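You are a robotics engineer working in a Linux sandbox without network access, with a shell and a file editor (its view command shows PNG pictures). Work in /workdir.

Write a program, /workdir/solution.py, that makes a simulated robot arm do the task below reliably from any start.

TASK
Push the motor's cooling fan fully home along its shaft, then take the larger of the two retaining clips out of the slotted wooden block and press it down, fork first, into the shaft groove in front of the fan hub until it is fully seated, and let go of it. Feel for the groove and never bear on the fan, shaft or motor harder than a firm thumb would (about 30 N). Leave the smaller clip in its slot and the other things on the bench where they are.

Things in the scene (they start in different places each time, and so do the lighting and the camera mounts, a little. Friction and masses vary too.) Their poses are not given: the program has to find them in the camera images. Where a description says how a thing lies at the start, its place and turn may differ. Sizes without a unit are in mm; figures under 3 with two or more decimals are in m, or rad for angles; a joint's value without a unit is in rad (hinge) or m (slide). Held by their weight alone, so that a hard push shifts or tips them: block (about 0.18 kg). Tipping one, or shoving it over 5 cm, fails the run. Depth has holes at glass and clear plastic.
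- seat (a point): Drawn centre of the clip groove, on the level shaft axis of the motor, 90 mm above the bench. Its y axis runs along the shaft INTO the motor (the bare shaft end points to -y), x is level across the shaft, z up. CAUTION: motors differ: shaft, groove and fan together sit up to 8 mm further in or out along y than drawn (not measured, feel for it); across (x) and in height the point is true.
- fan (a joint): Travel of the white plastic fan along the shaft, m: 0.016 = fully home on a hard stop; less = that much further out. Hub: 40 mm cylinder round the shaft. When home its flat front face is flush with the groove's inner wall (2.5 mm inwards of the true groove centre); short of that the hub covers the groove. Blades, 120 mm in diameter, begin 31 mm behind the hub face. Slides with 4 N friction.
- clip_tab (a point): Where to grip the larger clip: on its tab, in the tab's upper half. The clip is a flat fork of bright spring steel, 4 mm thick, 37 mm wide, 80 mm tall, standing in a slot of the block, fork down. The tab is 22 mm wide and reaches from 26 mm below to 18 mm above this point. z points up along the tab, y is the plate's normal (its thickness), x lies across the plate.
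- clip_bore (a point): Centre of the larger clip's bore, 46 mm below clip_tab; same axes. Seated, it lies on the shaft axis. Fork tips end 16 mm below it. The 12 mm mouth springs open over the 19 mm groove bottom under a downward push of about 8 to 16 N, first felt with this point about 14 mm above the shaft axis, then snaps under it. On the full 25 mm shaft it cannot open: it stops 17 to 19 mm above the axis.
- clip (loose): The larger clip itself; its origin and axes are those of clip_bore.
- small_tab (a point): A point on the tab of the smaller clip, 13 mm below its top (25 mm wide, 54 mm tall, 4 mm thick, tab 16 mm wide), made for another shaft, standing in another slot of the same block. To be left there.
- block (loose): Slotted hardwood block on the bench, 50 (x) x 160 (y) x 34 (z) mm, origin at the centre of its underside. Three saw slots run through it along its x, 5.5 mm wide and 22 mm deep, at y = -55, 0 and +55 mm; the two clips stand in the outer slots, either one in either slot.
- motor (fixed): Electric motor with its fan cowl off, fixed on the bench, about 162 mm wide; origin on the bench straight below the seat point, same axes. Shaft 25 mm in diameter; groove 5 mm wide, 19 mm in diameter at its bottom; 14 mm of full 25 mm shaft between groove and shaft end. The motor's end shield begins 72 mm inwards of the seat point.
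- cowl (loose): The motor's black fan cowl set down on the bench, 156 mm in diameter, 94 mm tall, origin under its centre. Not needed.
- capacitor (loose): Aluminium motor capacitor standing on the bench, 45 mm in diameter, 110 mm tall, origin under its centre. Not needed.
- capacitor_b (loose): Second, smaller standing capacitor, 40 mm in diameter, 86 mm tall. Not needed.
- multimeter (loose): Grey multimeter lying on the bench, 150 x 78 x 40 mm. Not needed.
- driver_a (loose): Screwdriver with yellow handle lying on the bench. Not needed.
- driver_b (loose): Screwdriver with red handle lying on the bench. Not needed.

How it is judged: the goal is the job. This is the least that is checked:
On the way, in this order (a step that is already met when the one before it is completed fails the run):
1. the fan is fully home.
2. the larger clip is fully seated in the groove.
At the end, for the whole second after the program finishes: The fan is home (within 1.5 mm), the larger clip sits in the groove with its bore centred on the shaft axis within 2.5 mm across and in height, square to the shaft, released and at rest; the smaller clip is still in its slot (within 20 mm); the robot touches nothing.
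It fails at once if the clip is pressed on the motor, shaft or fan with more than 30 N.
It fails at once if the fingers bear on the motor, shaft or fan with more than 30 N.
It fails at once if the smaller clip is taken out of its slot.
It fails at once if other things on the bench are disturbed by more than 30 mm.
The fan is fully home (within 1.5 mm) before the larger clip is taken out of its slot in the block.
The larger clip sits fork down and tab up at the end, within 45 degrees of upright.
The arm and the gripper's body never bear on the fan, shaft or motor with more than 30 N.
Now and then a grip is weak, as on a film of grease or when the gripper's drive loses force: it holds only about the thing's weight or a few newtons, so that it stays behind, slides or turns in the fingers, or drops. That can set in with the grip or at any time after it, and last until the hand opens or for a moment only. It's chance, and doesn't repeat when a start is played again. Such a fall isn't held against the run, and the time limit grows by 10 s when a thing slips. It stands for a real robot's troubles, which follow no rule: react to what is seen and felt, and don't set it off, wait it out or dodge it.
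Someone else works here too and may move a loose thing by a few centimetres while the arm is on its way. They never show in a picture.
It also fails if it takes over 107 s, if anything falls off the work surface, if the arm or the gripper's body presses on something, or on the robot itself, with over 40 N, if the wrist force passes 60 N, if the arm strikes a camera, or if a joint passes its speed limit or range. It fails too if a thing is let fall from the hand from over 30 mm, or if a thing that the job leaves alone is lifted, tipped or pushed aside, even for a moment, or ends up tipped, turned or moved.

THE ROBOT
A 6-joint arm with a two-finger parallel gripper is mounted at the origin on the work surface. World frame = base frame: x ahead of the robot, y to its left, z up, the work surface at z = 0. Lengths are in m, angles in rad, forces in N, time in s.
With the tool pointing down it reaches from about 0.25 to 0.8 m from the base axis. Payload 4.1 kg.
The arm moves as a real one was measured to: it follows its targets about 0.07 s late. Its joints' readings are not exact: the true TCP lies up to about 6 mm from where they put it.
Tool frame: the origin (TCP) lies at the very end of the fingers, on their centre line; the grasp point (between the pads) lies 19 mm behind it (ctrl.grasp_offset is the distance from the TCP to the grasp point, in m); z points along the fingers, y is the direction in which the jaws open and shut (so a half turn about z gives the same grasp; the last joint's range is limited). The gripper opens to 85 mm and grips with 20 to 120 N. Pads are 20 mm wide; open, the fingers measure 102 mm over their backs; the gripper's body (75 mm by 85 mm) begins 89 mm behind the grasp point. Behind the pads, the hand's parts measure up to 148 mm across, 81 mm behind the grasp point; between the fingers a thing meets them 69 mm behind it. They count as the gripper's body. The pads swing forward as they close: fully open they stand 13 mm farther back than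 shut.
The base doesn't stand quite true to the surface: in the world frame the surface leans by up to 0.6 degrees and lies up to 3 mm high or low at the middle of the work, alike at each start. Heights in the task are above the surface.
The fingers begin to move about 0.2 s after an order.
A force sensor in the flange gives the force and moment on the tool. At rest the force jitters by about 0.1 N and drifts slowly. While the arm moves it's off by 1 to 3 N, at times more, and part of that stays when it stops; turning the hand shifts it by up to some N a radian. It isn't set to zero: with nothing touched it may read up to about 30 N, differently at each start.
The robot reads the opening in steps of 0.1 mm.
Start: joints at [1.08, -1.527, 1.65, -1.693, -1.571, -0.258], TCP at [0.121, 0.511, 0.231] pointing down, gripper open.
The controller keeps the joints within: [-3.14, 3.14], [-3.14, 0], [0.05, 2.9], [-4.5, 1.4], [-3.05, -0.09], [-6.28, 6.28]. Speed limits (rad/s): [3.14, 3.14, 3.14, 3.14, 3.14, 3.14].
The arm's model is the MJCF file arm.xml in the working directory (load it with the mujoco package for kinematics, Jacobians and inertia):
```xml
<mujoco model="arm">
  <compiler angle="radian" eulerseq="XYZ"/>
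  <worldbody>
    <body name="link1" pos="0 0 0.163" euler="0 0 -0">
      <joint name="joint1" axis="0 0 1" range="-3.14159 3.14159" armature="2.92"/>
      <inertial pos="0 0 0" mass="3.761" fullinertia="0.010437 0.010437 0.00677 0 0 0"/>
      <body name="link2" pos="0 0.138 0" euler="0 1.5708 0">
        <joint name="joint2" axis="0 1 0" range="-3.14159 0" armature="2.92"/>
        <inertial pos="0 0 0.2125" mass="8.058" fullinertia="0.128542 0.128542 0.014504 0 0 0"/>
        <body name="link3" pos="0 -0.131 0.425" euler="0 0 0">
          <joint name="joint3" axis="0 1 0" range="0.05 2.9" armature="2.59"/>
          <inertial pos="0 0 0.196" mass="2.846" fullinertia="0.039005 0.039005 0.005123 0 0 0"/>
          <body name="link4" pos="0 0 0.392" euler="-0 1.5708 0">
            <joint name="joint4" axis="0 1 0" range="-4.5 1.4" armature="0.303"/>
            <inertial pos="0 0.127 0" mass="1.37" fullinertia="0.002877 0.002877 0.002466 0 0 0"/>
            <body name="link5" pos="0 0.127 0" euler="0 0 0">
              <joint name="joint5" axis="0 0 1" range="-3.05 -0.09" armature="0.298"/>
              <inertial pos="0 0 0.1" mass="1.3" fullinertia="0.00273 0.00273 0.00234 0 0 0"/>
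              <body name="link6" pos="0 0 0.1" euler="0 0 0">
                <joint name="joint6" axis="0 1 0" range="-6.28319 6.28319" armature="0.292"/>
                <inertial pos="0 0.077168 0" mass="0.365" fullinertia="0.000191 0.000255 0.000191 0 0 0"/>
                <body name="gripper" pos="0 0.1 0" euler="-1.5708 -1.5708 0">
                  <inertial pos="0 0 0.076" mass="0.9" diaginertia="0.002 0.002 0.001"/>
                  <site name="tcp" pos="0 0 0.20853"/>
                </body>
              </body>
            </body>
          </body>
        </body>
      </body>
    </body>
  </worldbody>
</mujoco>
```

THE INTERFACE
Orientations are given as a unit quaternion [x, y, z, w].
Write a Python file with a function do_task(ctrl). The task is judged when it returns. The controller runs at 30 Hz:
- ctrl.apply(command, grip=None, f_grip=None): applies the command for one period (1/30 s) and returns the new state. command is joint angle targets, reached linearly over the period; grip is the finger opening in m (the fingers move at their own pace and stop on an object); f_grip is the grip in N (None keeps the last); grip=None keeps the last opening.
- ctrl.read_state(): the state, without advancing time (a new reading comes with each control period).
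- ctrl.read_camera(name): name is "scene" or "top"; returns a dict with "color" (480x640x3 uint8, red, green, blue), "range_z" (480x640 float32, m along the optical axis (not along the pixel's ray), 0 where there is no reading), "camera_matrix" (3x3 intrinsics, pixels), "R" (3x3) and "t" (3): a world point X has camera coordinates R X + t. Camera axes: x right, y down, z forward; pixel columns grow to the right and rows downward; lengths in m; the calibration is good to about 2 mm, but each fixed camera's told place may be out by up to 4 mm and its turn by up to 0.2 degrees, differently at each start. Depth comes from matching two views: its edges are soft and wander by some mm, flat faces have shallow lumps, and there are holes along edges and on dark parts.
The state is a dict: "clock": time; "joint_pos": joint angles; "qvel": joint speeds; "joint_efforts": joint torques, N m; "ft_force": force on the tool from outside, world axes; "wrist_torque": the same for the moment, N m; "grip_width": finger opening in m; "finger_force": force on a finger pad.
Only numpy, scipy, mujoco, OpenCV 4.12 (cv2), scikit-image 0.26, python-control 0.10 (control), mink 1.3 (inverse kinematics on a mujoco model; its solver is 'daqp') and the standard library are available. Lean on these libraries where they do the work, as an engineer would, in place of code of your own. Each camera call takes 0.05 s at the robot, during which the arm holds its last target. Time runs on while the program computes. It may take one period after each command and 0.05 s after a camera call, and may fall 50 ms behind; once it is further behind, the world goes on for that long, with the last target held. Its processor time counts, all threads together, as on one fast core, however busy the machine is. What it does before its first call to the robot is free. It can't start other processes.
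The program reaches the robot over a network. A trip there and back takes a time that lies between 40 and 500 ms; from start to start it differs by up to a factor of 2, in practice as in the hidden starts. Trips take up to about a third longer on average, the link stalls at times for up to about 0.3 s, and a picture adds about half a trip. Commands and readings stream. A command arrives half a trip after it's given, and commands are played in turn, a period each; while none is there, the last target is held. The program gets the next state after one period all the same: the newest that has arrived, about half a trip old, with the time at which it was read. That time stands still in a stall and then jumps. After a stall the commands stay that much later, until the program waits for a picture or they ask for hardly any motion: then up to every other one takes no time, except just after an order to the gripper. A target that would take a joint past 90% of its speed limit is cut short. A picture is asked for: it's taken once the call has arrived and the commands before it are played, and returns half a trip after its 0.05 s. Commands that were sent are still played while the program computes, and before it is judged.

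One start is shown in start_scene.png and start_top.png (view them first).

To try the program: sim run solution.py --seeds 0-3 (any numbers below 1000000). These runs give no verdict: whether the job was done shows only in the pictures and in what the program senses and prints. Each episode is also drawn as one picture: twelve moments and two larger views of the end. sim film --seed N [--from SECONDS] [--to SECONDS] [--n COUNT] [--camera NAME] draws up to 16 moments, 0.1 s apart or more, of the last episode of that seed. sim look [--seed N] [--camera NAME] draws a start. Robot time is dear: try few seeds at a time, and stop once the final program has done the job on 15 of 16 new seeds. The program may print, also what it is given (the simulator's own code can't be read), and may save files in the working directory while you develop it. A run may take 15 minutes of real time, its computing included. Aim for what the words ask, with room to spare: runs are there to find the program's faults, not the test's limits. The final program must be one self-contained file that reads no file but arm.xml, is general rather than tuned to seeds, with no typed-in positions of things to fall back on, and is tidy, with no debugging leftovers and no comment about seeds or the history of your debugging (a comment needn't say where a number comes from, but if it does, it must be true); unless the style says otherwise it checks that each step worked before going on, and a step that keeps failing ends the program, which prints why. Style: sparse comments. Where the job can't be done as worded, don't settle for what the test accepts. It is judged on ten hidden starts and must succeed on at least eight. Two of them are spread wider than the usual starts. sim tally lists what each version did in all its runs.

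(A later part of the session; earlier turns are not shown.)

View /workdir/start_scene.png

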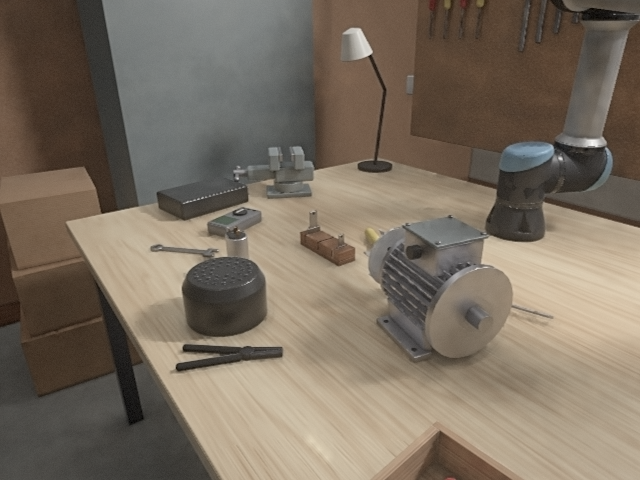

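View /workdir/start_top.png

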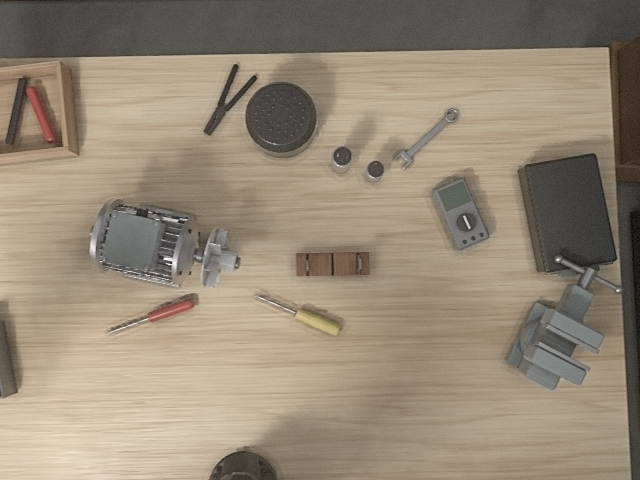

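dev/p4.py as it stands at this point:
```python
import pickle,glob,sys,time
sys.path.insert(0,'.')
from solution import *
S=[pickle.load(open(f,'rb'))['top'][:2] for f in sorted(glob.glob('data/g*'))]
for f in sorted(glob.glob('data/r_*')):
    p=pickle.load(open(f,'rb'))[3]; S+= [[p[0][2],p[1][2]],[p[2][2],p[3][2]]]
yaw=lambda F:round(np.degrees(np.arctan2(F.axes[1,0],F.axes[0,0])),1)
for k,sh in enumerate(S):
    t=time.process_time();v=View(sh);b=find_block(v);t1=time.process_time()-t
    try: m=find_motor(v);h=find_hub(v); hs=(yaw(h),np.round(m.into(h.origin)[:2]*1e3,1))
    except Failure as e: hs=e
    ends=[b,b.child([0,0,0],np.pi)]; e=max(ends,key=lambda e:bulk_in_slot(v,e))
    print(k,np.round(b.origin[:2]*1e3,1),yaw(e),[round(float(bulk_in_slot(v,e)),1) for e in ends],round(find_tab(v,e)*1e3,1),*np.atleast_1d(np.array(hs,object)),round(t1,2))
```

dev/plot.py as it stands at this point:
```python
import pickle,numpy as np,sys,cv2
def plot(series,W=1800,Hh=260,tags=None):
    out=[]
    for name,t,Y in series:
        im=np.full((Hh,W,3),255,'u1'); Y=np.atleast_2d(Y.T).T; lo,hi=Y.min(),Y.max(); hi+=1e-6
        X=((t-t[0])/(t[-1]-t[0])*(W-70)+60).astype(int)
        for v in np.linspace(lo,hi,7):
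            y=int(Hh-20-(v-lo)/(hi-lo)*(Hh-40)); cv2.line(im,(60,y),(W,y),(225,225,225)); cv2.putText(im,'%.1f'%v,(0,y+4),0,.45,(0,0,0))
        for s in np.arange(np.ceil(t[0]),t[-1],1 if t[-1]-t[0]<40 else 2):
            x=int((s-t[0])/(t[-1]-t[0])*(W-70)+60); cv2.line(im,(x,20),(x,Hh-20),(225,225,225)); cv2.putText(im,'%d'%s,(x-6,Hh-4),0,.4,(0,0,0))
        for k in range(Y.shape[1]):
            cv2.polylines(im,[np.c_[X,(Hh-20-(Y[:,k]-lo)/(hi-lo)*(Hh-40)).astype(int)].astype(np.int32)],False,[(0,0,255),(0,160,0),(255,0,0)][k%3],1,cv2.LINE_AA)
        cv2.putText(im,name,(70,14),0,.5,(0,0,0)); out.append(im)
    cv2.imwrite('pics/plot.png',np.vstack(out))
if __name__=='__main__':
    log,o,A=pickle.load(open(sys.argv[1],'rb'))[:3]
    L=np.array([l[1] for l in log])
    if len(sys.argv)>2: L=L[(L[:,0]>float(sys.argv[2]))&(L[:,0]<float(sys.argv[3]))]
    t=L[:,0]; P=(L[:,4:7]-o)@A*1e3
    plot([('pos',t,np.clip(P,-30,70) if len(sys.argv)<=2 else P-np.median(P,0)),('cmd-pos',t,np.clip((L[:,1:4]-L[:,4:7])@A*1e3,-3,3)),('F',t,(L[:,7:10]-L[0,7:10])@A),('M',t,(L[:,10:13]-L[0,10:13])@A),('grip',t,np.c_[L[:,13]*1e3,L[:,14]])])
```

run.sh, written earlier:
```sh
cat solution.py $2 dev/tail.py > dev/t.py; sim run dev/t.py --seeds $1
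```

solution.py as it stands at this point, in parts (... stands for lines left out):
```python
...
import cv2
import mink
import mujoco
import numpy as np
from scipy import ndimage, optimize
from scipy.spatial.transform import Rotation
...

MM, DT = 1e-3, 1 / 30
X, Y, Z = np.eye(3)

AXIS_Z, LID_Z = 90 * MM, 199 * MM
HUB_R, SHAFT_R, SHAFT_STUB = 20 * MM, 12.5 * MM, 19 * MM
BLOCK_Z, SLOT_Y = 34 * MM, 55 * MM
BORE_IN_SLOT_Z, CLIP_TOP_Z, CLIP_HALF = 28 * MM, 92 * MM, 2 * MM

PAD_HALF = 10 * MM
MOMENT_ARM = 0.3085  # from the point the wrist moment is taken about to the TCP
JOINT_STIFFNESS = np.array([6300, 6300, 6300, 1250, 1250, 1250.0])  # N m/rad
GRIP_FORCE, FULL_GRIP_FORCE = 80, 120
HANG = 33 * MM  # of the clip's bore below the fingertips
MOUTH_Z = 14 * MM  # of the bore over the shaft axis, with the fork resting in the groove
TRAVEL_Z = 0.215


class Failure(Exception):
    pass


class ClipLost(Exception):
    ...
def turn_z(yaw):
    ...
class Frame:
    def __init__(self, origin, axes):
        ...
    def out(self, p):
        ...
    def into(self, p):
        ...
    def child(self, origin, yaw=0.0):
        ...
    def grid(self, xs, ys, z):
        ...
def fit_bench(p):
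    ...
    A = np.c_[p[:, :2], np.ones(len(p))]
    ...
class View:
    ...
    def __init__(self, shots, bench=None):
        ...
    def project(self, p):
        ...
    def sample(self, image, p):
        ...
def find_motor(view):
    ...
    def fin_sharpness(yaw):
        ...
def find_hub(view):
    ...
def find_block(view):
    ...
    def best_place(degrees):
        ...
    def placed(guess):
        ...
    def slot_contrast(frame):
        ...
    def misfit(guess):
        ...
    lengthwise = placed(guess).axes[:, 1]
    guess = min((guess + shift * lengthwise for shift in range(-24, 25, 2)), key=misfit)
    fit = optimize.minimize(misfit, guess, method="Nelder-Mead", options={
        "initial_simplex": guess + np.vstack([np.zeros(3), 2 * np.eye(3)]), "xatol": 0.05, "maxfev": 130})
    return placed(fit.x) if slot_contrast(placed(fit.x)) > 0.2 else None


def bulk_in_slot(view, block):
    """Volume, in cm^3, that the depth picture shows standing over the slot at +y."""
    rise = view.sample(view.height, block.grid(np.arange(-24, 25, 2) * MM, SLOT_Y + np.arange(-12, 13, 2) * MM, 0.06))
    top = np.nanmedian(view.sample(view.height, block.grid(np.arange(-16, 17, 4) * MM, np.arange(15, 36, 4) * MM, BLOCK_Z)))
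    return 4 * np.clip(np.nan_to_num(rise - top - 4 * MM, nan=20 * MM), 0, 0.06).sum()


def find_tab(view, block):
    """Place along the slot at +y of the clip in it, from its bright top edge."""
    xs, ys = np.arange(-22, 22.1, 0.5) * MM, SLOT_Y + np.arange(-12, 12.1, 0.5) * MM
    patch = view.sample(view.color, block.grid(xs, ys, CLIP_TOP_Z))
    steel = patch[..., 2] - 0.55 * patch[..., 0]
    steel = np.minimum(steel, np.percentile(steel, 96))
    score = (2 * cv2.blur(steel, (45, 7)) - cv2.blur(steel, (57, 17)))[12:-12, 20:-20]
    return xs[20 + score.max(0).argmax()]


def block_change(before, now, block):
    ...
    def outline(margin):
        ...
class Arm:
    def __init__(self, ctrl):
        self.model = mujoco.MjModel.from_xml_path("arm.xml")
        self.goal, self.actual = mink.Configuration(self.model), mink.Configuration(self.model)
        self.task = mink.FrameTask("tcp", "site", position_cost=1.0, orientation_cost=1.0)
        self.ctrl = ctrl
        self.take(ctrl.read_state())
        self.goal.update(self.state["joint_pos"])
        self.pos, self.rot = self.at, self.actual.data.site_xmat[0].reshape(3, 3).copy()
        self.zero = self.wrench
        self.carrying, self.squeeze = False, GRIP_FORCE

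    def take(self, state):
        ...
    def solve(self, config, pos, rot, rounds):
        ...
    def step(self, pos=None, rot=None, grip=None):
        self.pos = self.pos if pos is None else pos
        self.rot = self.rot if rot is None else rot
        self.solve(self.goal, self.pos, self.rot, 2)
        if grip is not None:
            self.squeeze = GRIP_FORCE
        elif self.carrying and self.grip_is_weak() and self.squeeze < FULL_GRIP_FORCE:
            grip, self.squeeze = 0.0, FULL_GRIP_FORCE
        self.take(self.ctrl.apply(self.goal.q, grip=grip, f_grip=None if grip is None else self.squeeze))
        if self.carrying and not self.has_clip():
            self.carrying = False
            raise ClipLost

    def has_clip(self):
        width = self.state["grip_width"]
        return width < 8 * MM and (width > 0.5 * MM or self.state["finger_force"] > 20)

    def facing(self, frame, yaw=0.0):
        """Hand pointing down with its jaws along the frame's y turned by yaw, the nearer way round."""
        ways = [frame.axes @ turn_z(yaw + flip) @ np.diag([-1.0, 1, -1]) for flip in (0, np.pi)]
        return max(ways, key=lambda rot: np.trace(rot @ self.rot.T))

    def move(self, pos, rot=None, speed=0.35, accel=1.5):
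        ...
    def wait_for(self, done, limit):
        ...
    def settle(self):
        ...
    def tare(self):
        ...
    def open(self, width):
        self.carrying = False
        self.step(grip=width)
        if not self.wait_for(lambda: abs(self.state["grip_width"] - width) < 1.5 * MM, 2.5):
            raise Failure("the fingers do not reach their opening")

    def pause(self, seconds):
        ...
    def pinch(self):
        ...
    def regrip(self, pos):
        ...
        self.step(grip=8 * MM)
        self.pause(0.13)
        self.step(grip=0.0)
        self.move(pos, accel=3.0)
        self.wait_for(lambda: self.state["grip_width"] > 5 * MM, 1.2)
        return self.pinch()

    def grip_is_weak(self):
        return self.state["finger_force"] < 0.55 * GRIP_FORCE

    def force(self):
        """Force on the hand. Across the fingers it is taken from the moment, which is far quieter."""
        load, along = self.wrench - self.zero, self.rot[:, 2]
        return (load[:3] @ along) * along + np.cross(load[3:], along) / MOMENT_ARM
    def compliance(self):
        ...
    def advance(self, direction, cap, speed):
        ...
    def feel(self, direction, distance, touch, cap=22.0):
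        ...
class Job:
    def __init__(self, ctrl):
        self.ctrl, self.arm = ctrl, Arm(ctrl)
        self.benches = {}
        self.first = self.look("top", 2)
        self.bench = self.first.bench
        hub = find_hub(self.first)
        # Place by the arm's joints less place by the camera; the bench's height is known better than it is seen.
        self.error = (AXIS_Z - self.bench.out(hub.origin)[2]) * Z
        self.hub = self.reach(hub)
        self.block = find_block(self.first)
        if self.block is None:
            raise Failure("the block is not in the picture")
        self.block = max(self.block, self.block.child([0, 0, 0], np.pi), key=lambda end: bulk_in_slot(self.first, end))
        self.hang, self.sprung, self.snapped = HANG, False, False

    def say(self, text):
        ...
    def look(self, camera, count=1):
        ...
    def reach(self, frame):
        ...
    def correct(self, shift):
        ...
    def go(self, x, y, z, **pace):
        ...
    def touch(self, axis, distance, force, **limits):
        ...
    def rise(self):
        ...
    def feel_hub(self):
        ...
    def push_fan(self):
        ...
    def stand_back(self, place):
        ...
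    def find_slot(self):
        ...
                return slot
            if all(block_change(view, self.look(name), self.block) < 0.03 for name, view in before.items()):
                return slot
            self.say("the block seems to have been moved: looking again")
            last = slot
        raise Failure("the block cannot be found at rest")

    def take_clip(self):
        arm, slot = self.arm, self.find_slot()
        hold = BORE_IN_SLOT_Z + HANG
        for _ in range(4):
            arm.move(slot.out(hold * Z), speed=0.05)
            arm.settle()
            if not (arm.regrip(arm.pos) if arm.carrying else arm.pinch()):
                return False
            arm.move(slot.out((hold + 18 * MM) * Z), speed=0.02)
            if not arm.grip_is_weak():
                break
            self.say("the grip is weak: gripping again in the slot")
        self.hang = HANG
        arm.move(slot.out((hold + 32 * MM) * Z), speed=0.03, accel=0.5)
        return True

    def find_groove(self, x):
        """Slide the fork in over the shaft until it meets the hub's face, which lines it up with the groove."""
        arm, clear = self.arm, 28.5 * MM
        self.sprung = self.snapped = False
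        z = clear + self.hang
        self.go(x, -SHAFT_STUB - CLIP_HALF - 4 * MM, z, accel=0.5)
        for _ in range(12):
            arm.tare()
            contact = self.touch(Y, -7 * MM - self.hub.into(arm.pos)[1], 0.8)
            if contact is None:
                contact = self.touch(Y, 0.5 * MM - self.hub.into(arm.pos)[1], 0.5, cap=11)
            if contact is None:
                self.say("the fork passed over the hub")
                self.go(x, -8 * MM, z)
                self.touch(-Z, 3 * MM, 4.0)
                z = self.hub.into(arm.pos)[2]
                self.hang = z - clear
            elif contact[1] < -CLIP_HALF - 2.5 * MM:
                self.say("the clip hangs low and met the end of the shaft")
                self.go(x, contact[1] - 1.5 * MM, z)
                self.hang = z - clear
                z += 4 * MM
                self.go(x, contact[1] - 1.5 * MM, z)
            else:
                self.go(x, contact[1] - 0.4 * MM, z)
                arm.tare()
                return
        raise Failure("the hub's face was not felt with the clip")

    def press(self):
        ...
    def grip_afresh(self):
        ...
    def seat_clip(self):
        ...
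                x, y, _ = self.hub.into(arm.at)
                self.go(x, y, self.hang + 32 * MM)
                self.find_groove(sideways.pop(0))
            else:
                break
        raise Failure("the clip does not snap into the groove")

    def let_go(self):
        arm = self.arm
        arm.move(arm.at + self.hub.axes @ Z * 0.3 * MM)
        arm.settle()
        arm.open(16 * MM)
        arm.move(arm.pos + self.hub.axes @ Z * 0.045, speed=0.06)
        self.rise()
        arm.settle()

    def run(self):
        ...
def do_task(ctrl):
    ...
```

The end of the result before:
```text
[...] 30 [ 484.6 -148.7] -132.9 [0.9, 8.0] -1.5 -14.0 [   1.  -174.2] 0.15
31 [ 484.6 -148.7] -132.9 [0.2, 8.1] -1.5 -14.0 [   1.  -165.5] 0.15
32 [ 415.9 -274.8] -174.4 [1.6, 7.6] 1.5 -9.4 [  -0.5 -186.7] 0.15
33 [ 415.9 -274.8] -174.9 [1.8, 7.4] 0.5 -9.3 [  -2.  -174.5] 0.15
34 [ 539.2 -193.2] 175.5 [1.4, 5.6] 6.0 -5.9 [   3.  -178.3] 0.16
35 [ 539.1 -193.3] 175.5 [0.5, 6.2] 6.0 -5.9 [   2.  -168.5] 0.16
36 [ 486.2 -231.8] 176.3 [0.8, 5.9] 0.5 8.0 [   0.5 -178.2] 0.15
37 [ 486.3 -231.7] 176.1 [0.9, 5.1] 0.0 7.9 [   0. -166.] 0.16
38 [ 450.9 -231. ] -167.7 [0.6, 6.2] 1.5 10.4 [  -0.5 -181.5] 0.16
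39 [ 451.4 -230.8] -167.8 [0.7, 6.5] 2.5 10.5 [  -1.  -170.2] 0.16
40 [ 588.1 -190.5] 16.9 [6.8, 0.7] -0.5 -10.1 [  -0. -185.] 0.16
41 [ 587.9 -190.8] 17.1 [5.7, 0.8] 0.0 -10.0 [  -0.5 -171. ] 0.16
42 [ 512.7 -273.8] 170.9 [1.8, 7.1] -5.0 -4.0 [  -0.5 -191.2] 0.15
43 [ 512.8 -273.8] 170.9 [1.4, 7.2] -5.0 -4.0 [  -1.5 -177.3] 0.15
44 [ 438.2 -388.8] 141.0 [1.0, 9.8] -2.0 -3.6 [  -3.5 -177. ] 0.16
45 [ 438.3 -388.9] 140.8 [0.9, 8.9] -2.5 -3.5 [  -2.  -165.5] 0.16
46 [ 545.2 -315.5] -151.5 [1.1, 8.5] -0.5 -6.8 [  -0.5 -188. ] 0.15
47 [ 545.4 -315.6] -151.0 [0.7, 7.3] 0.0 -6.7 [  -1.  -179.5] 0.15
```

```bash
cd /workdir; python - <<'E'
s=open('solution.py').read()
def rep(a,b,new):
    global s
    i=s.index(a); j=s.index(b,i); s=s[:i]+new+s[j:]
rep("def bulk_in_slot","def find_tab",'''def bulk_in_slot(view, block):
    """Volume, in cm^3, that the depth picture shows standing over the slot at +y, taller neighbours left out."""
    window = block.grid(np.arange(-24, 25, 2) * MM, SLOT_Y + np.arange(-12, 13, 2) * MM, 0.06)
    top = block.grid(np.arange(-16, 17, 4) * MM, np.arange(15, 36, 4) * MM, BLOCK_Z)
    rise = view.sample(view.height, window) - np.nanmedian(view.sample(view.height, top)) - 4 * MM
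    tall = cv2.dilate(np.uint8(view.height > CLIP_TOP_Z + 4 * MM), np.ones((13, 13)))
    return 4 * np.clip(np.nan_to_num(rise, nan=20 * MM), 0, 0.06)[view.sample(tall, window) == 0].sum()


''')
s=s.replace('self.first = self.look("top", 2)','self.first = self.look("top", 3)')
open('solution.py','w').write(s)
E
python dev/p4.py | awk '{print $0}' | grep -o '\[[0-9.]*, [0-9.]*\]' | tr '\n' ' '
cat > dev/f1.py <<'E'

_take=Job.take_clip
def take(self):
    global BORE_IN_SLOT_Z
    BORE_IN_SLOT_Z=28*MM+13*MM
    return _take(self)
Job.take_clip=take
_look=Job.look; N=[0]
def look(self,cam,count=1):
    N[0]+=1
    if N[0] in (2,3):
        shots=[dict(self.ctrl.read_camera(cam)) for _ in range(count)]
        for s in shots: s['t']=s['t']  
        v=View(shots,self.benches.get(cam)); self.benches[cam]=v.bench
        d=np.array([.0,.022,0]); sh=v.project(self.block.origin+d)-v.project(self.block.origin)
        for s in shots:
            for k in ('color','range_z'): s[k]=np.roll(s[k],(int(round(sh[1])),int(round(sh[0]))),(0,1))
        return View(shots,v.bench)
    return _look(self,cam,count)
Job.look=look
E
cat > dev/f2.py <<'E'

_take=Job.take_clip
def take(self):
    global BORE_IN_SLOT_Z
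    BORE_IN_SLOT_Z=28*MM-6*MM
    return _take(self)
Job.take_clip=take
_weak=Arm.grip_is_weak; AT=[9*MM,3*MM]
def weak(self):
    j=JOB[0]
    if AT and j.sprung and j.hub.into(self.at)[2]-j.hang<AT[0]:
        if __import__('sys')._getframe(1).f_code.co_name=='press':
            print('forced',j.hub.into(self.at)/MM,j.hang); AT.pop(0); return True
    return _weak(self)
Arm.grip_is_weak=weak
E
cat > dev/f3.py <<'E'

_fg=Job.find_groove
Job.find_groove=lambda self,x:_fg(self,x+10*MM)
E
sh dev/run.sh 20-20 dev/f1.py; sh dev/run.sh 21-21 dev/f2.py; sh dev/run.sh 22-22 dev/f3.py
```

```text
[0.9, 8.0] [6.7, 1.6] [1.0, 11.8] [1.4, 5.6] [1.7, 9.4] [1.0, 10.2] [1.0, 9.8] [7.5, 1.0] [0.8, 5.9] [6.8, 1.0] [6.8, 0.7] [0.5, 4.9] [6.7, 1.6] [5.5, 2.1] [1.7, 9.4] [1.3, 9.7] [7.5, 1.0] [6.4, 1.1] [1.2, 7.8] [1.6, 8.7] [0.5, 4.9] [1.0, 6.4] [6.8, 1.0] [7.7, 0.8] [1.0, 10.2] [1.1, 10.4] [0.7, 9.6] [1.0, 10.4] [1.0, 11.8] [1.1, 10.8] [0.9, 8.0] [0.2, 8.1] [1.6, 7.6] [1.8, 7.4] [1.4, 5.6] [0.5, 6.2] [0.8, 5.9] [0.9, 5.1] [0.6, 6.2] [0.7, 6.5] [6.8, 0.7] [5.7, 0.8] [1.8, 7.1] [1.4, 7.2] [1.0, 9.8] [0.9, 8.9] [1.1, 8.5] [0.7, 7.3] seed 20: stopped at 107.01 s: out of time (107.01 s, 0.64 s of it while the program computed)
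  peaks (forces smoothed over 0.04 s; joint_speed as a share of its limit): {'wrist_N': 22.6, 'joint_speed': 0.63}
  printed:
     23.1 s  fan home after 15.9 mm
     29.6 s  the block seems to have been moved: looking again
     44.7 s  the clip hangs low and met the end of the shaft
     46.2 s  the clip hangs low and met the end of the shaft
     47.7 s  the clip hangs low and met the end of the shaft
     61.1 s  the clip slides in the fingers: gripping again
     63.7 s  the clip is blocked short of the groove
     66.8 s  the clip hangs low and met the end of the shaft
     69.2 s  the clip hangs low and met the end of the shaft
     82.1 s  the clip slides in the fingers: gripping again
     84.5 s  the clip is blocked short of the groove
     87.6 s  the clip hangs low and met the end of the shaft
     90.1 s  the clip hangs low and met the end of the shaft
     92.7 s  the clip hangs low and met the end of the shaft
    105.5 s  the clip slides in the fingers: gripping again
    /workdir/data/r_4568_1523.pkl
seed 20 drawn, picture: /workdir/pics/film_35_20.png
1 run
seed 21: ran (60.97 s, 0.42 s of it while the program computed)
  peaks (forces smoothed over 0.04 s; joint_speed as a share of its limit): {'wrist_N': 18.93, 'joint_speed': 0.64}
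  printed:
     19.5 s  fan home after 9.5 mm
     39.3 s  the fork passed over the hub
     48.2 s  the clip slides in the fingers: gripping again
    forced [-0.1047723  -2.06060614 41.92099164] 0.033
     51.8 s  the clip slides in the fingers: gripping again
     54.3 s  the clip slides in the fingers: gripping again
     56.7 s  the clip snapped in and stopped +13.1 mm from the axis
     59.4 s  done
    /workdir/data/r_4607_1457.pkl
seed 21 drawn, picture: /workdir/pics/film_36_21.png
1 run
seed 22: ran (92.22 s, 0.74 s of it while the program computed)
  peaks (forces smoothed over 0.04 s; joint_speed as a share of its limit): {'wrist_N': 22.21, 'joint_speed': 0.64}
  printed:
     26.5 s  fan home after 9.5 mm
     53.2 s  the clip is blocked short of the groove
     69.7 s  the clip slides in the fingers: gripping again
     70.7 s  the clip has slipped out of the fingers
     80.2 s  the fingers closed on nothing
     89.6 s  the fingers closed on nothing
    stopped: the larger clip is no longer in its slot, or will not stay in the fingers
    /workdir/data/r_4329_1753.pkl
seed 22 drawn, picture: /workdir/pics/film_37_22.png
1 run
```

```bash
cd /workdir; python - <<'E'
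s=open('solution.py').read()
def rep(a,b,new):
    global s
    i=s.index(a); j=s.index(b,i); s=s[:i]+new+s[j:]
def sub(a,b):
    global s
    assert a in s,a
    s=s.replace(a,b)
sub("BORE_IN_SLOT_Z, CLIP_TOP_Z, CLIP_HALF = 28 * MM, 92 * MM, 2 * MM","BORE_IN_SLOT_Z, CLIP_TOP_Z = 28 * MM, 92 * MM\nCLIP_THICKNESS, CLIP_WIDTH = 4 * MM, 37 * MM")
sub("TRAVEL_Z = 0.215","CLEAR_Z = 28.5 * MM  # the same, with the fork's tips level with the top of the shaft\nTRAVEL_Z = 0.215")
sub('''        self.hang, self.sprung, self.snapped = HANG, False, False
''','')
sub('''        self.hang = HANG
        arm.move(slot.out((hold + 32''','''        arm.move(slot.out((hold + 32''')
rep("    def find_groove","    def let_go",'''    def find_groove(self, x, z):
        """Slide the fork in over the shaft until it meets the hub's face, which lines it up with the groove.

        Gives the least that the bore can be hanging below the fingertips.
        """
        arm, face, doubt = self.arm, -CLIP_THICKNESS / 2, 0.0
        self.go(x, face - SHAFT_STUB - 4 * MM, z, accel=0.5)
        for _ in range(12):
            arm.tare()
            contact = self.touch(Y, face - 5 * MM - self.hub.into(arm.pos)[1], 0.8)
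            if contact is None:
                contact = self.touch(Y, face + 2.5 * MM - self.hub.into(arm.pos)[1], 0.5, cap=11)
            if contact is None:
                self.say("the fork passed over the hub")
                self.go(x, face - 6 * MM, z)
                self.touch(-Z, 3 * MM, 4.0)
                z, doubt = self.hub.into(arm.pos)[2], 5 * MM
            elif contact[1] < face - 2.5 * MM:
                self.say("the clip hangs low and met the end of the shaft")
                self.go(x, contact[1] - 1.5 * MM, z)
                z += 4 * MM
                self.go(x, contact[1] - 1.5 * MM, z)
            else:
                self.go(x, contact[1] - 0.4 * MM, z)
                arm.tare()
                return z - CLEAR_Z - doubt
        raise Failure("the hub's face was not felt with the clip")

    def centre_fork(self, hang):
        """Touch the side of the shaft with the fork's edge. Gives the x that puts the fork over the shaft."""
        span, y, high = SHAFT_R + CLIP_WIDTH / 2, -SHAFT_STUB / 2 - 2 * MM, hang + CLEAR_Z + 10 * MM
        x, groove, _ = self.hub.into(self.arm.at)
        self.go(x, groove, high, speed=0.03)
        self.go(span + 17 * MM, y, high)
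        self.go(span + 17 * MM, y, hang + 7 * MM)
        self.arm.tare()
        contact = self.touch(-X, 34 * MM, 0.5)
        if contact is None:
            raise Failure("the side of the shaft was not felt with the clip")
        self.go(contact[0] + 3 * MM, y, hang + 7 * MM)
        self.go(contact[0] + 3 * MM, y, high)
        self.go(contact[0] - span, -SHAFT_STUB - 6 * MM, high)
        return contact[0] - span

    def grip_afresh(self):
        """Take a new hold on a clip that stands in the groove, making up for how far it slid."""
        self.say("the clip slides in the fingers: gripping again")
        x, y, z = self.hub.into(self.arm.pos)
        z += np.clip(HANG + MOUTH_Z - z, 0, 12 * MM)
        if not self.arm.regrip(self.hub.out([x, y, z])):
            raise ClipLost
        return z

    def press(self, hang):
        """Press down, giving way sideways. True once the fork has sprung open, snapped shut and met its stop."""
        arm, axes = self.arm, self.hub.axes
        down, start = -axes @ Z, self.hub.into(arm.pos)
        mouth = hang + MOUTH_Z  # height of the fingertips when the fork rests in the groove
        push, sprung, snapped, grips = 0.0, False, False, 0
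        for _ in range(round(35 / DT)):
            force, (x, _, z) = arm.force() @ axes, self.hub.into(arm.at)
            push += 0.4 * (force[2] - push)
            if not sprung and push - 0.7 * abs(force[0]) > 5:
                sprung, mouth = True, z
            snapped |= sprung and push < 2
            limit = 18.5 if snapped else 22.0
            if push > limit or abs(x - start[0]) > 10 * MM:
                return snapped and push > limit
            overrun = mouth - z > (MOUTH_Z + 3 * MM if sprung else 3.5 * MM) or z < HUB_R + 2.5 * MM
            if overrun or (arm.grip_is_weak() and (sprung or z < mouth - 1 * MM)):
                grips += 1
                if grips > 6:
                    raise Failure("the clip keeps sliding in the fingers")
                mouth = self.grip_afresh()
                continue
            give = np.clip(force * [0.45, 0.08, 0], -2, 2) * MM * DT
            speed = (0.006 if z > mouth + 8 * MM else 0.004) * np.clip(1.3 - abs(force[0]) / 4, 0.15, 1)
            arm.step(arm.pos + axes @ give + down * arm.advance(down, limit + 4.5, speed))
        raise Failure("pressing the clip makes no headway")

    def seat_clip(self):
        self.rise()
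        self.go(0, -SHAFT_STUB - 6 * MM, TRAVEL_Z - AXIS_Z, rot=self.arm.facing(self.hub), accel=0.8)
        hang = self.find_groove(0.0, HANG + CLEAR_Z)
        if not self.press(hang):
            self.say("the fork does not go in: feeling for the middle of the shaft")
            if not self.press(self.find_groove(self.centre_fork(hang), hang + CLEAR_Z)):
                self.arm.move(self.arm.at)
                raise Failure("the clip does not snap into the groove")
        self.say("the clip has snapped in and met its stop")

''')
open('solution.py','w').write(s)
E
cat > dev/f2.py <<'E'

_take=Job.take_clip
def take(self):
    global BORE_IN_SLOT_Z
    BORE_IN_SLOT_Z=28*MM-6*MM
    return _take(self)
Job.take_clip=take
_weak=Arm.grip_is_weak; AT=[3*MM,5*MM]
def weak(self):
    f=__import__('sys')._getframe(1)
    if AT and f.f_code.co_name=='press' and f.f_locals['sprung'] and f.f_locals['mouth']-f.f_locals['z']>AT[0]:
        print('forced',f.f_locals['z'],f.f_locals['push']); AT.pop(0); return True
    return _weak(self)
Arm.grip_is_weak=weak
E
cat > dev/f3.py <<'E'

_ft=find_tab
find_tab=lambda v,b:_ft(v,b)+11*MM
E
sh dev/run.sh 20-20 dev/f1.py; sh dev/run.sh 21-21 dev/f2.py; sh dev/run.sh 22-22 dev/f3.py
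```

```text
seed 20: ran (76.16 s, 0.61 s of it while the program computed)
  peaks (forces smoothed over 0.04 s; joint_speed as a share of its limit): {'wrist_N': 18.49, 'joint_speed': 0.63}
  printed:
     23.1 s  fan home after 15.9 mm
     29.7 s  the block seems to have been moved: looking again
     38.9 s  the grip is weak: gripping again in the slot
     41.6 s  the grip is weak: gripping again in the slot
     44.1 s  the grip is weak: gripping again in the slot
     52.5 s  the clip hangs low and met the end of the shaft
     54.0 s  the clip hangs low and met the end of the shaft
     55.5 s  the clip hangs low and met the end of the shaft
     69.0 s  the clip slides in the fingers: gripping again
     69.9 s  the clip slides in the fingers: gripping again
     70.9 s  the clip slides in the fingers: gripping again
     71.7 s  the clip slides in the fingers: gripping again
     72.6 s  the clip slides in the fingers: gripping again
     73.6 s  the clip slides in the fingers: gripping again
    stopped: the clip keeps sliding in the fingers
    /workdir/data/r_4568_1523.pkl
seed 20 drawn, picture: /workdir/pics/film_38_20.png
1 run
seed 21: ran (69.47 s, 0.42 s of it while the program computed)
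  peaks (forces smoothed over 0.04 s; joint_speed as a share of its limit): {'wrist_N': 19.81, 'joint_speed': 0.64}
  printed:
     19.5 s  fan home after 9.5 mm
     39.3 s  the fork passed over the hub
    forced 0.03623636229963071 11.746157173751532
     51.6 s  the clip slides in the fingers: gripping again
    forced 0.0414499689266606 11.935676080818274
     55.8 s  the clip slides in the fingers: gripping again
     65.2 s  the clip has snapped in and met its stop
     67.9 s  done
    /workdir/data/r_4607_1457.pkl
seed 21 drawn, picture: /workdir/pics/film_39_21.png
1 run
seed 22: ran (68.15 s, 0.39 s of it while the program computed)
  peaks (forces smoothed over 0.04 s; joint_speed as a share of its limit): {'wrist_N': 19.9, 'joint_speed': 0.63}
  printed:
     26.4 s  fan home after 9.4 mm
     63.5 s  the clip has snapped in and met its stop
     66.4 s  done
    /workdir/data/r_4329_1753.pkl
seed 22 drawn, picture: /workdir/pics/film_40_22.png
1 run
```

```bash
cd /workdir; python dev/plot.py data/r_4568_1523.pkl 36 75; cp pics/plot.png pics/plot1.png; python dev/plot.py data/r_4607_1457.pkl 42 67;  cp pics/plot.png pics/plot2.png; python dev/plot.py data/r_4329_1753.pkl 44 65
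```

View /workdir/pics/plot1.png

View /workdir/pics/plot2.png

View /workdir/pics/plot.png

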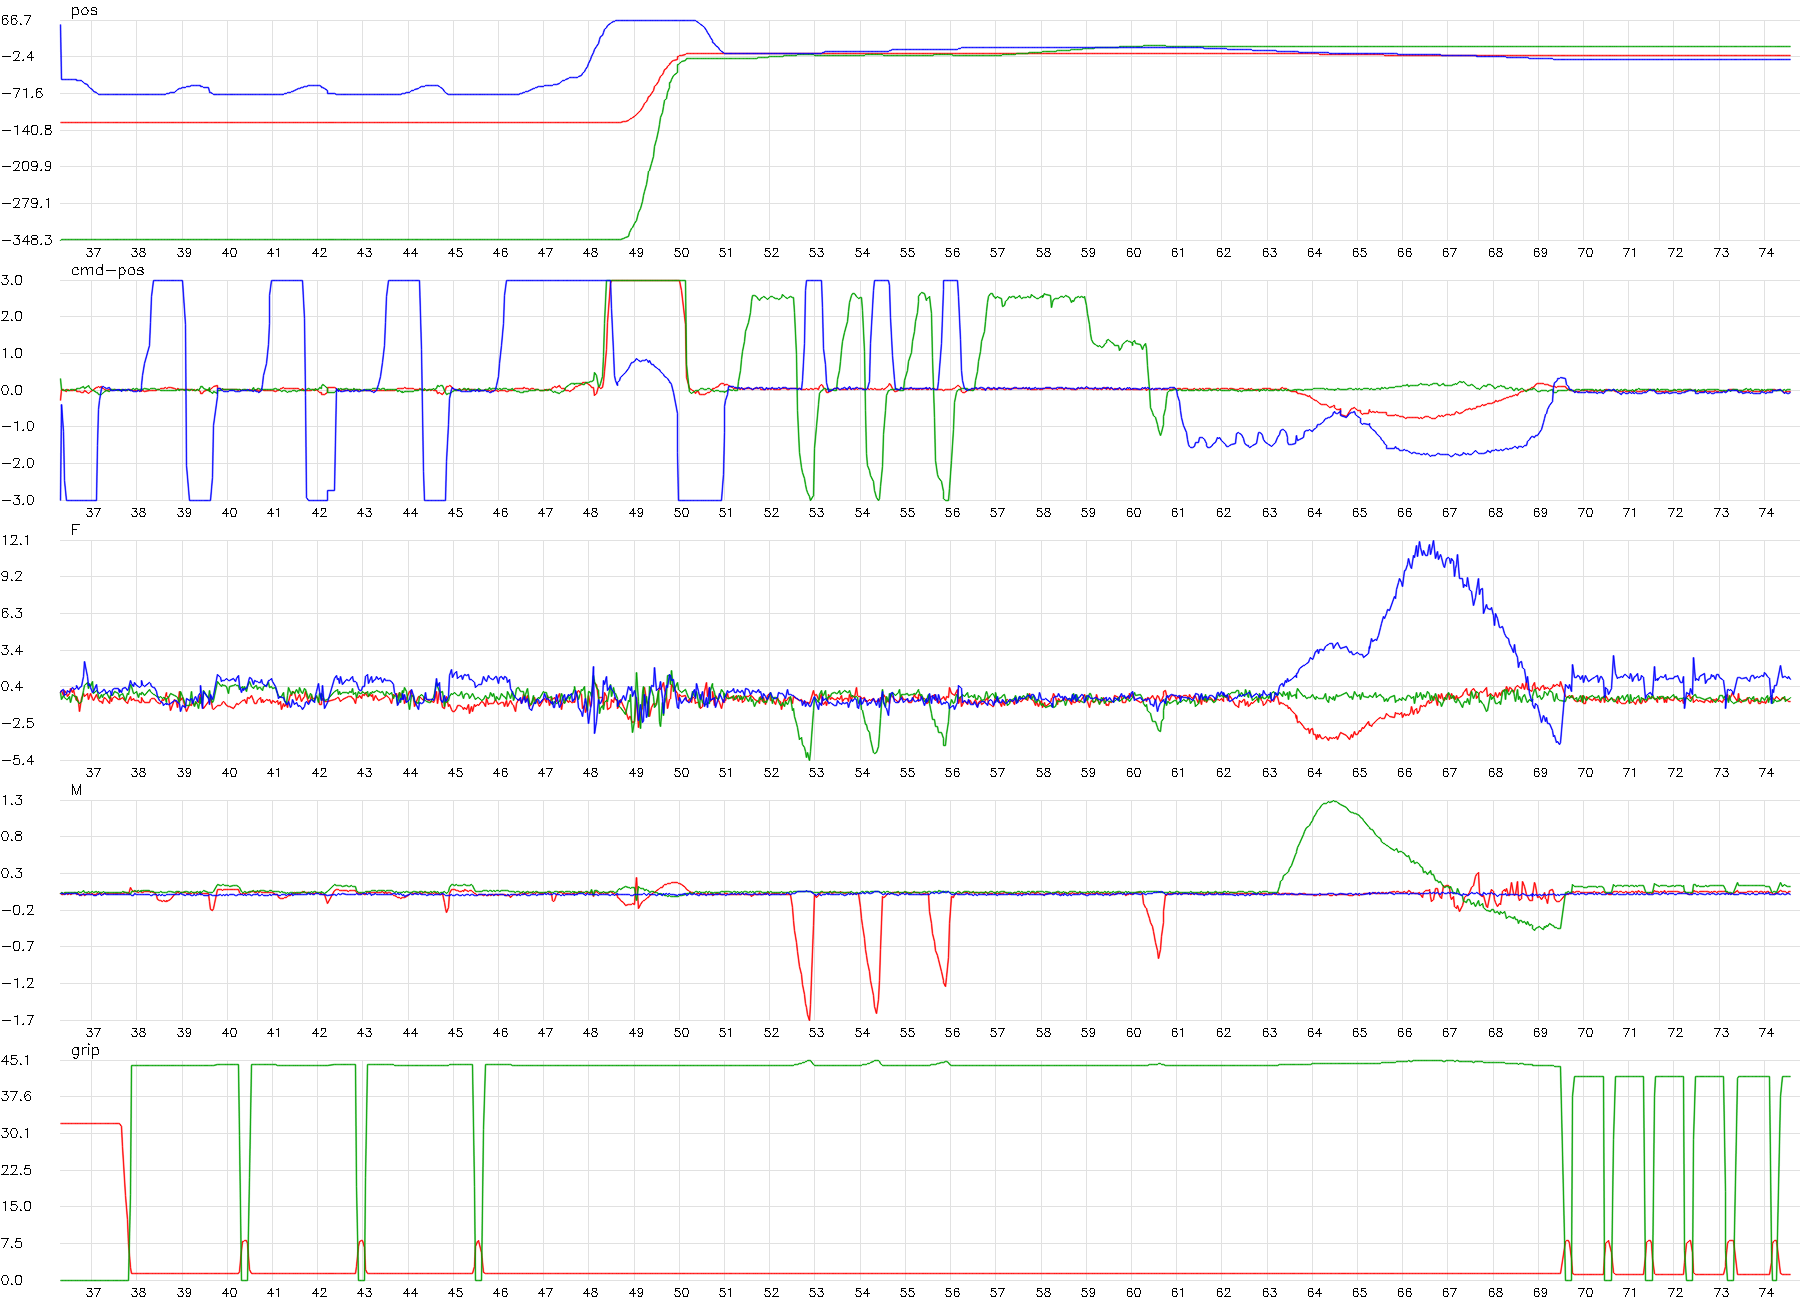

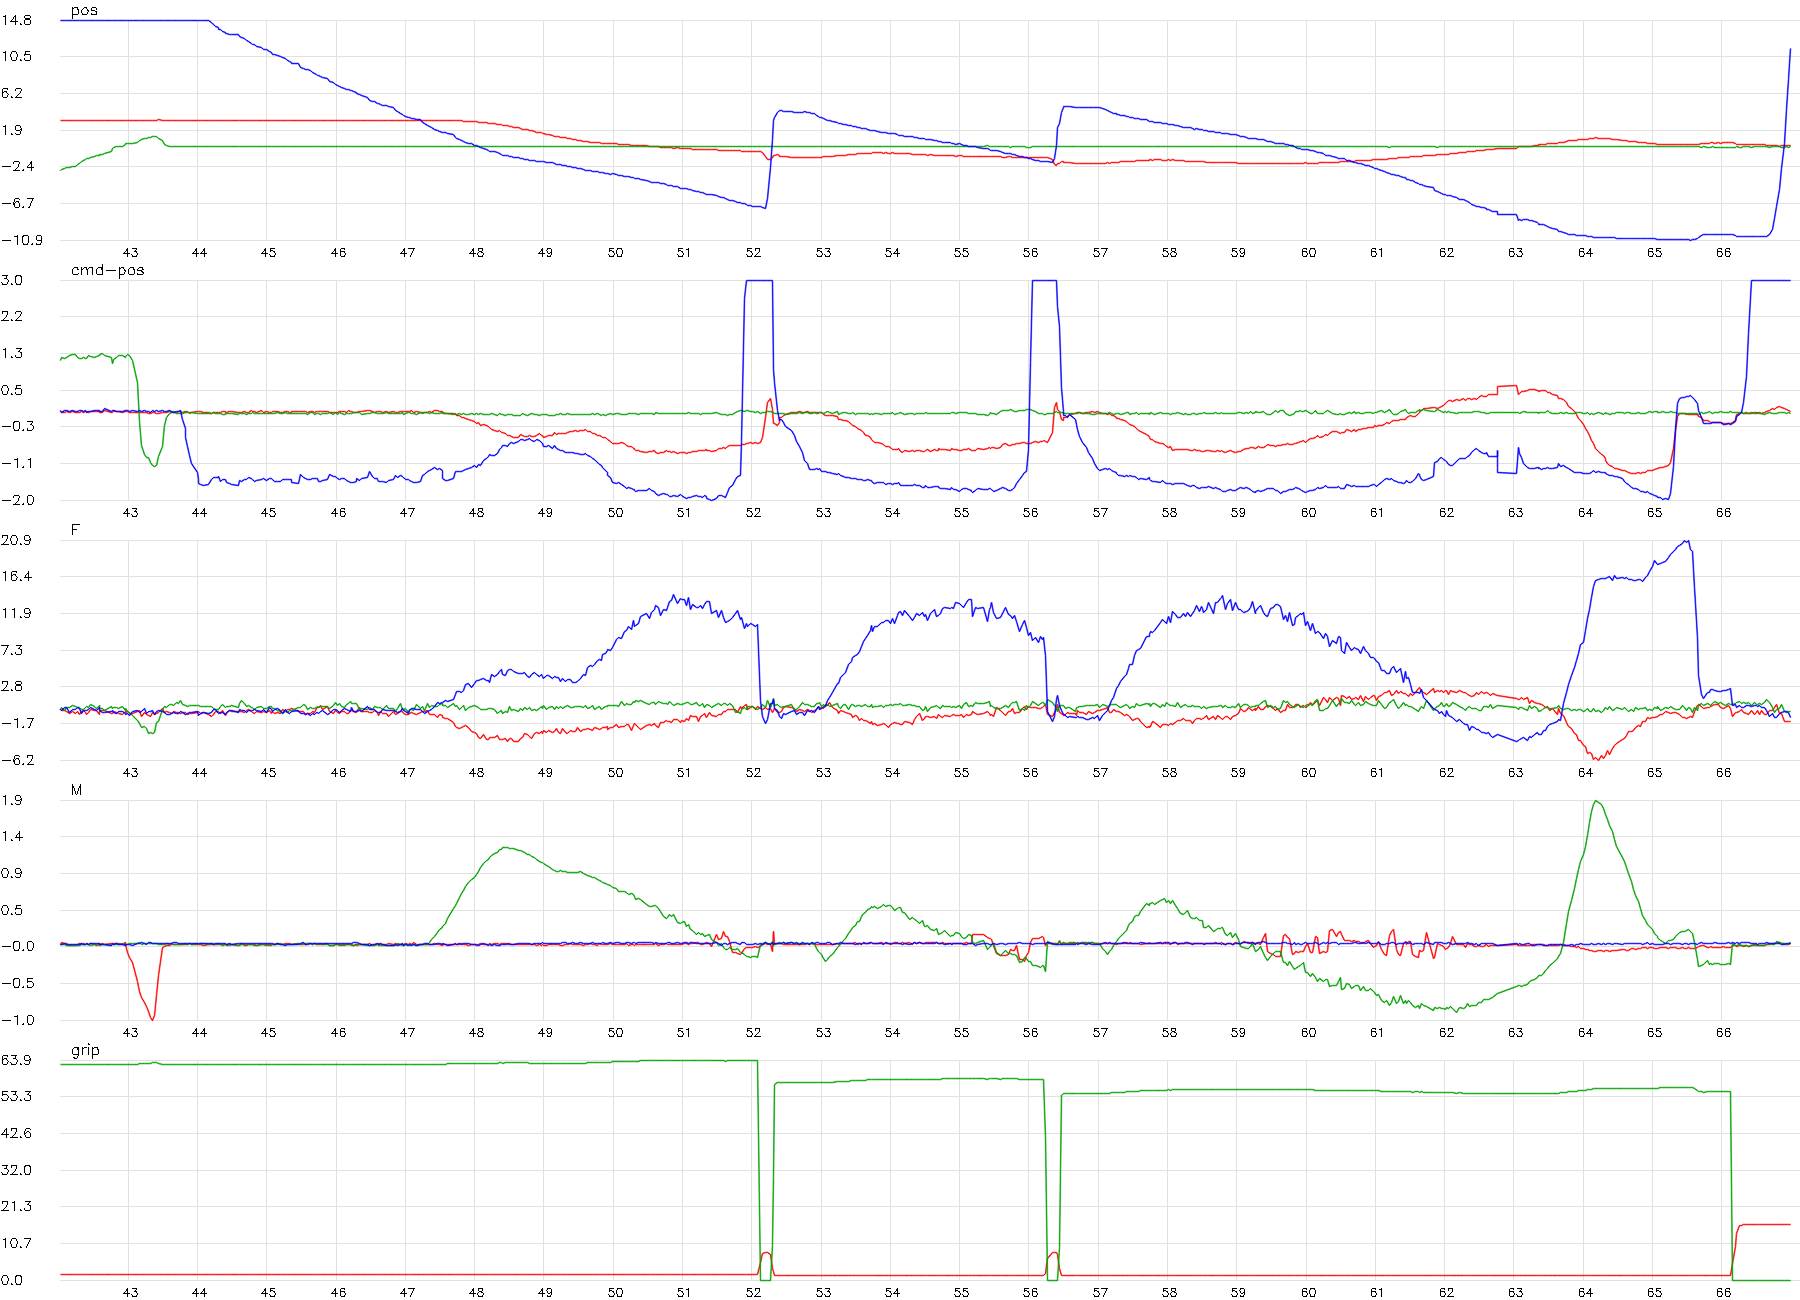

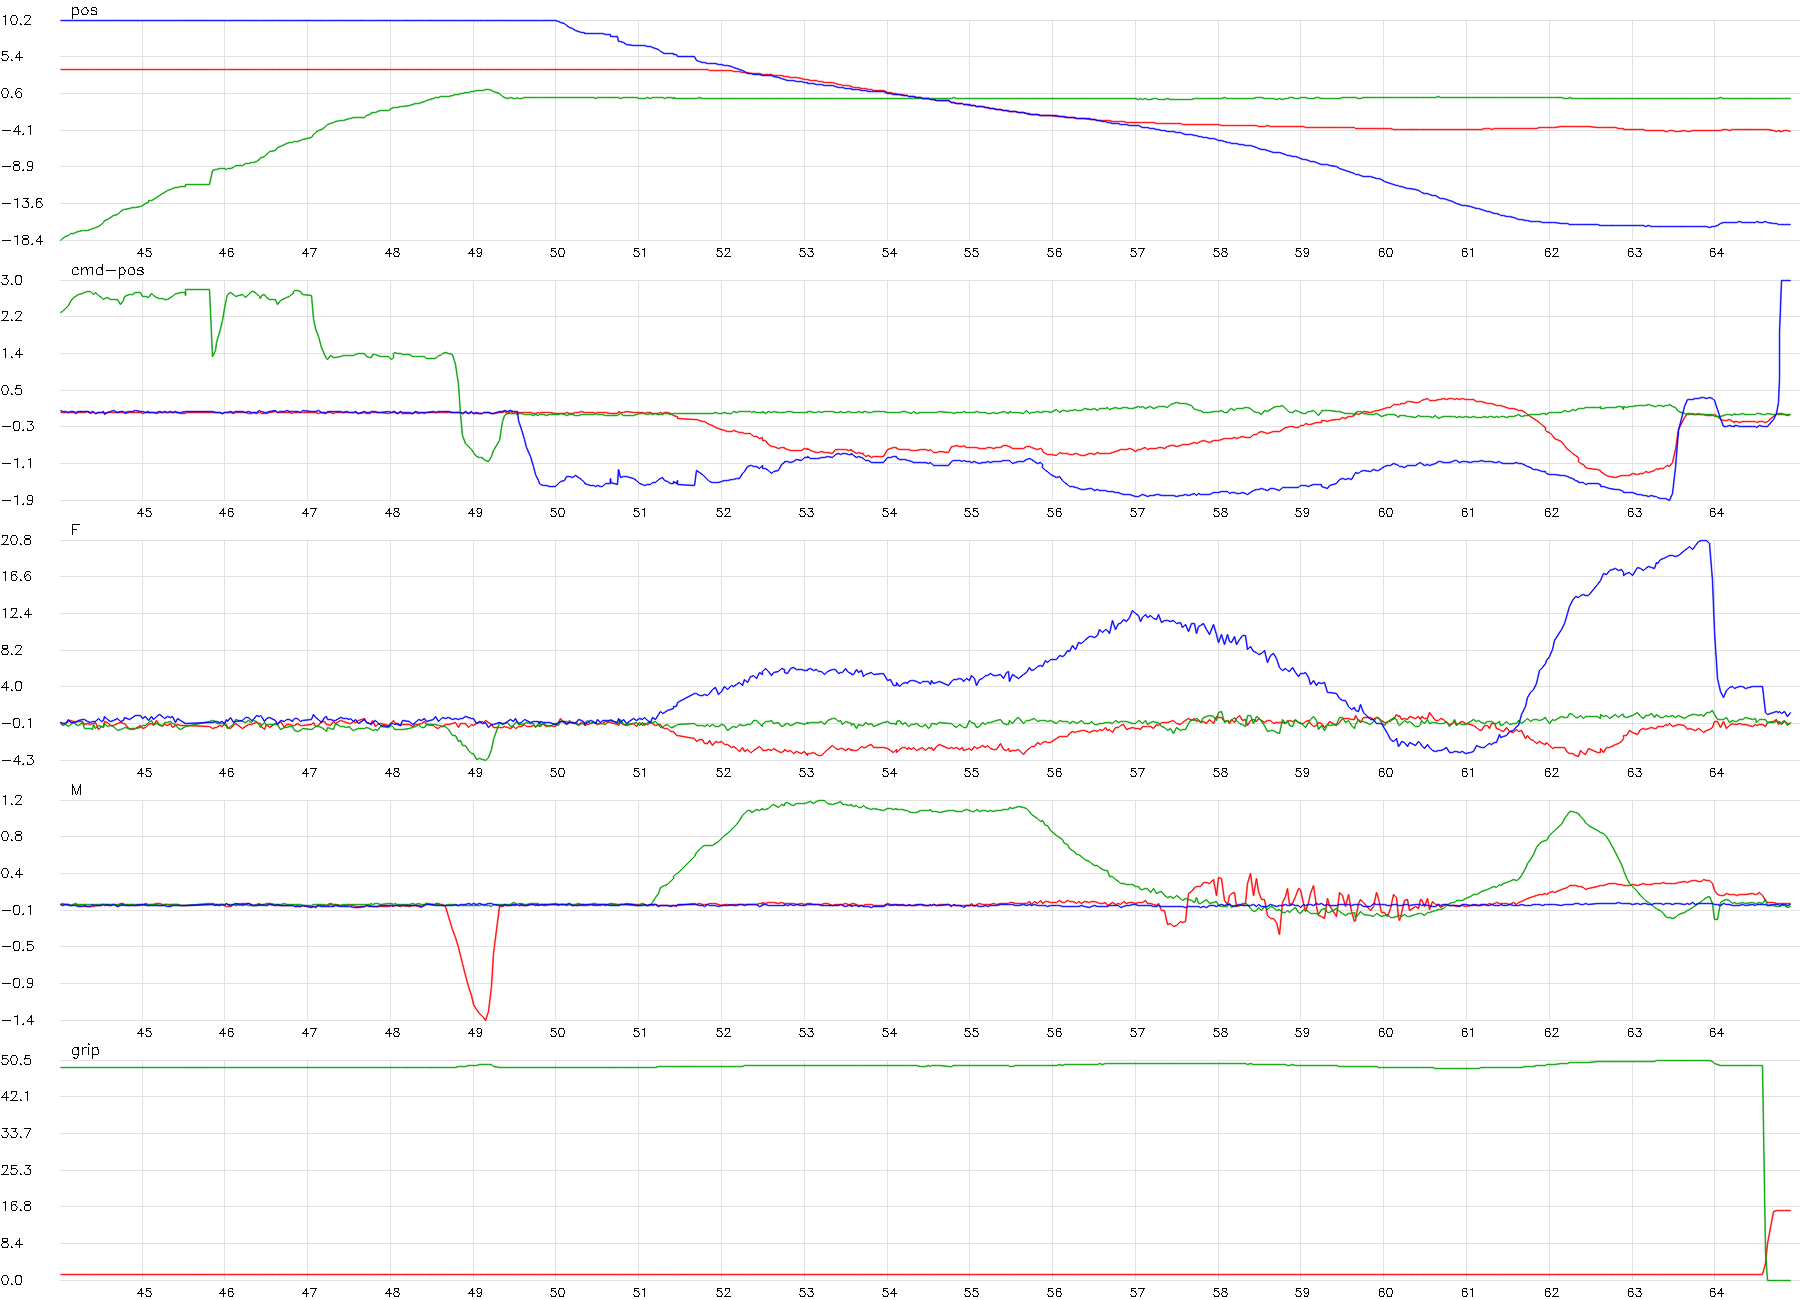

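```bash
cd /workdir; python - <<'E'
s=open('solution.py').read()
def rep(a,b,new):
    global s
    i=s.index(a); j=s.index(b,i); s=s[:i]+new+s[j:]
def sub(a,b):
    global s
    assert a in s,a
    s=s.replace(a,b)
sub("GRIP_FORCE, FULL_GRIP_FORCE = 80, 120","GRIP_FORCE = 80")
sub("self.carrying, self.squeeze = False, GRIP_FORCE","self.carrying = False")
rep("        if grip is not None:\n            self.squeeze","        if self.carrying and not self.has_clip","        self.take(self.ctrl.apply(self.goal.q, grip=grip, f_grip=None if grip is None else GRIP_FORCE))\n")
rep("        width = self.state[\"grip_width\"]","    def facing",'''        return 0.5 * MM < self.state["grip_width"] < 8 * MM

    def grip_is_weak(self):
        """A sound grip squeezes the pads well below the clip's thickness."""
        return self.state["grip_width"] > CLIP_THICKNESS - 1.8 * MM

''')
rep("    def grip_is_weak(self):\n        return self.state[\"finger","    def force","")
rep("    def take_clip","    def find_groove",'''    def take_clip(self):
        arm, slot = self.arm, self.find_slot()
        hold = BORE_IN_SLOT_Z + HANG
        for _ in range(6):
            arm.move(slot.out(hold * Z), speed=0.05)
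            arm.settle()
            if not arm.pinch():
                return False
            arm.move(slot.out((hold + 15 * MM) * Z), speed=0.02)
            if not arm.grip_is_weak():
                arm.move(slot.out((hold + 30 * MM) * Z), speed=0.03, accel=0.5)
                return True
            self.say("the grip is weak: gripping again in the slot")
            arm.open(14 * MM)
        raise Failure("the fingers get no firm hold on the clip")

''')
open('solution.py','w').write(s)
E
cat > dev/f3.py <<'E'

_fg=Job.find_groove; N=[0]
def fg(self,x,z):
    N[0]+=1; print('find_groove',x)
    return _fg(self,x+(N[0]==1)*12*MM,z)
Job.find_groove=fg
_weak=Arm.grip_is_weak; ONCE=[1]
def weak(self):
    if ONCE: ONCE.pop(); return True
    return _weak(self)
Arm.grip_is_weak=weak
E
sh dev/run.sh 20-20 dev/f1.py; sh dev/run.sh 22-23 dev/f3.py
```

```text
seed 20: ran (68.03 s, 0.59 s of it while the program computed)
  peaks (forces smoothed over 0.04 s; joint_speed as a share of its limit): {'wrist_N': 19.39, 'joint_speed': 0.63}
  printed:
     23.3 s  fan home after 15.8 mm
     29.7 s  the block seems to have been moved: looking again
     44.5 s  the clip hangs low and met the end of the shaft
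     46.1 s  the clip hangs low and met the end of the shaft
     47.6 s  the clip hangs low and met the end of the shaft
     63.9 s  the clip has snapped in and met its stop
     66.5 s  done
    /workdir/data/r_4568_1523.pkl
seed 20 drawn, picture: /workdir/pics/film_41_20.png
1 run
seed 22: ran (91.17 s, 0.42 s of it while the program computed)
  peaks (forces smoothed over 0.04 s; joint_speed as a share of its limit): {'wrist_N': 22.67, 'joint_speed': 0.64}
  printed:
     26.4 s  fan home after 9.4 mm
     37.7 s  the grip is weak: gripping again in the slot
    find_groove 0.0
     56.2 s  the fork does not go in: feeling for the middle of the shaft
    find_groove -0.0010754633423393466
     86.4 s  the clip has snapped in and met its stop
     89.5 s  done
    /workdir/data/r_4329_1753.pkl
seed 23: ran (86.43 s, 0.4 s of it while the program computed)
  peaks (forces smoothed over 0.04 s; joint_speed as a share of its limit): {'wrist_N': 19.66, 'joint_speed': 0.64}
  printed:
     22.4 s  fan home after 10.5 mm
     32.7 s  the grip is weak: gripping again in the slot
    find_groove 0.0
     54.4 s  the fork does not go in: feeling for the middle of the shaft
    find_groove -0.005166591558093417
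     81.9 s  the clip has snapped in and met its stop
     84.7 s  done
    /workdir/data/r_4492_1584.pkl
seed 22 drawn, picture: /workdir/pics/film_43_22.png
seed 23 drawn, picture: /workdir/pics/film_43_23.png
2 run
```

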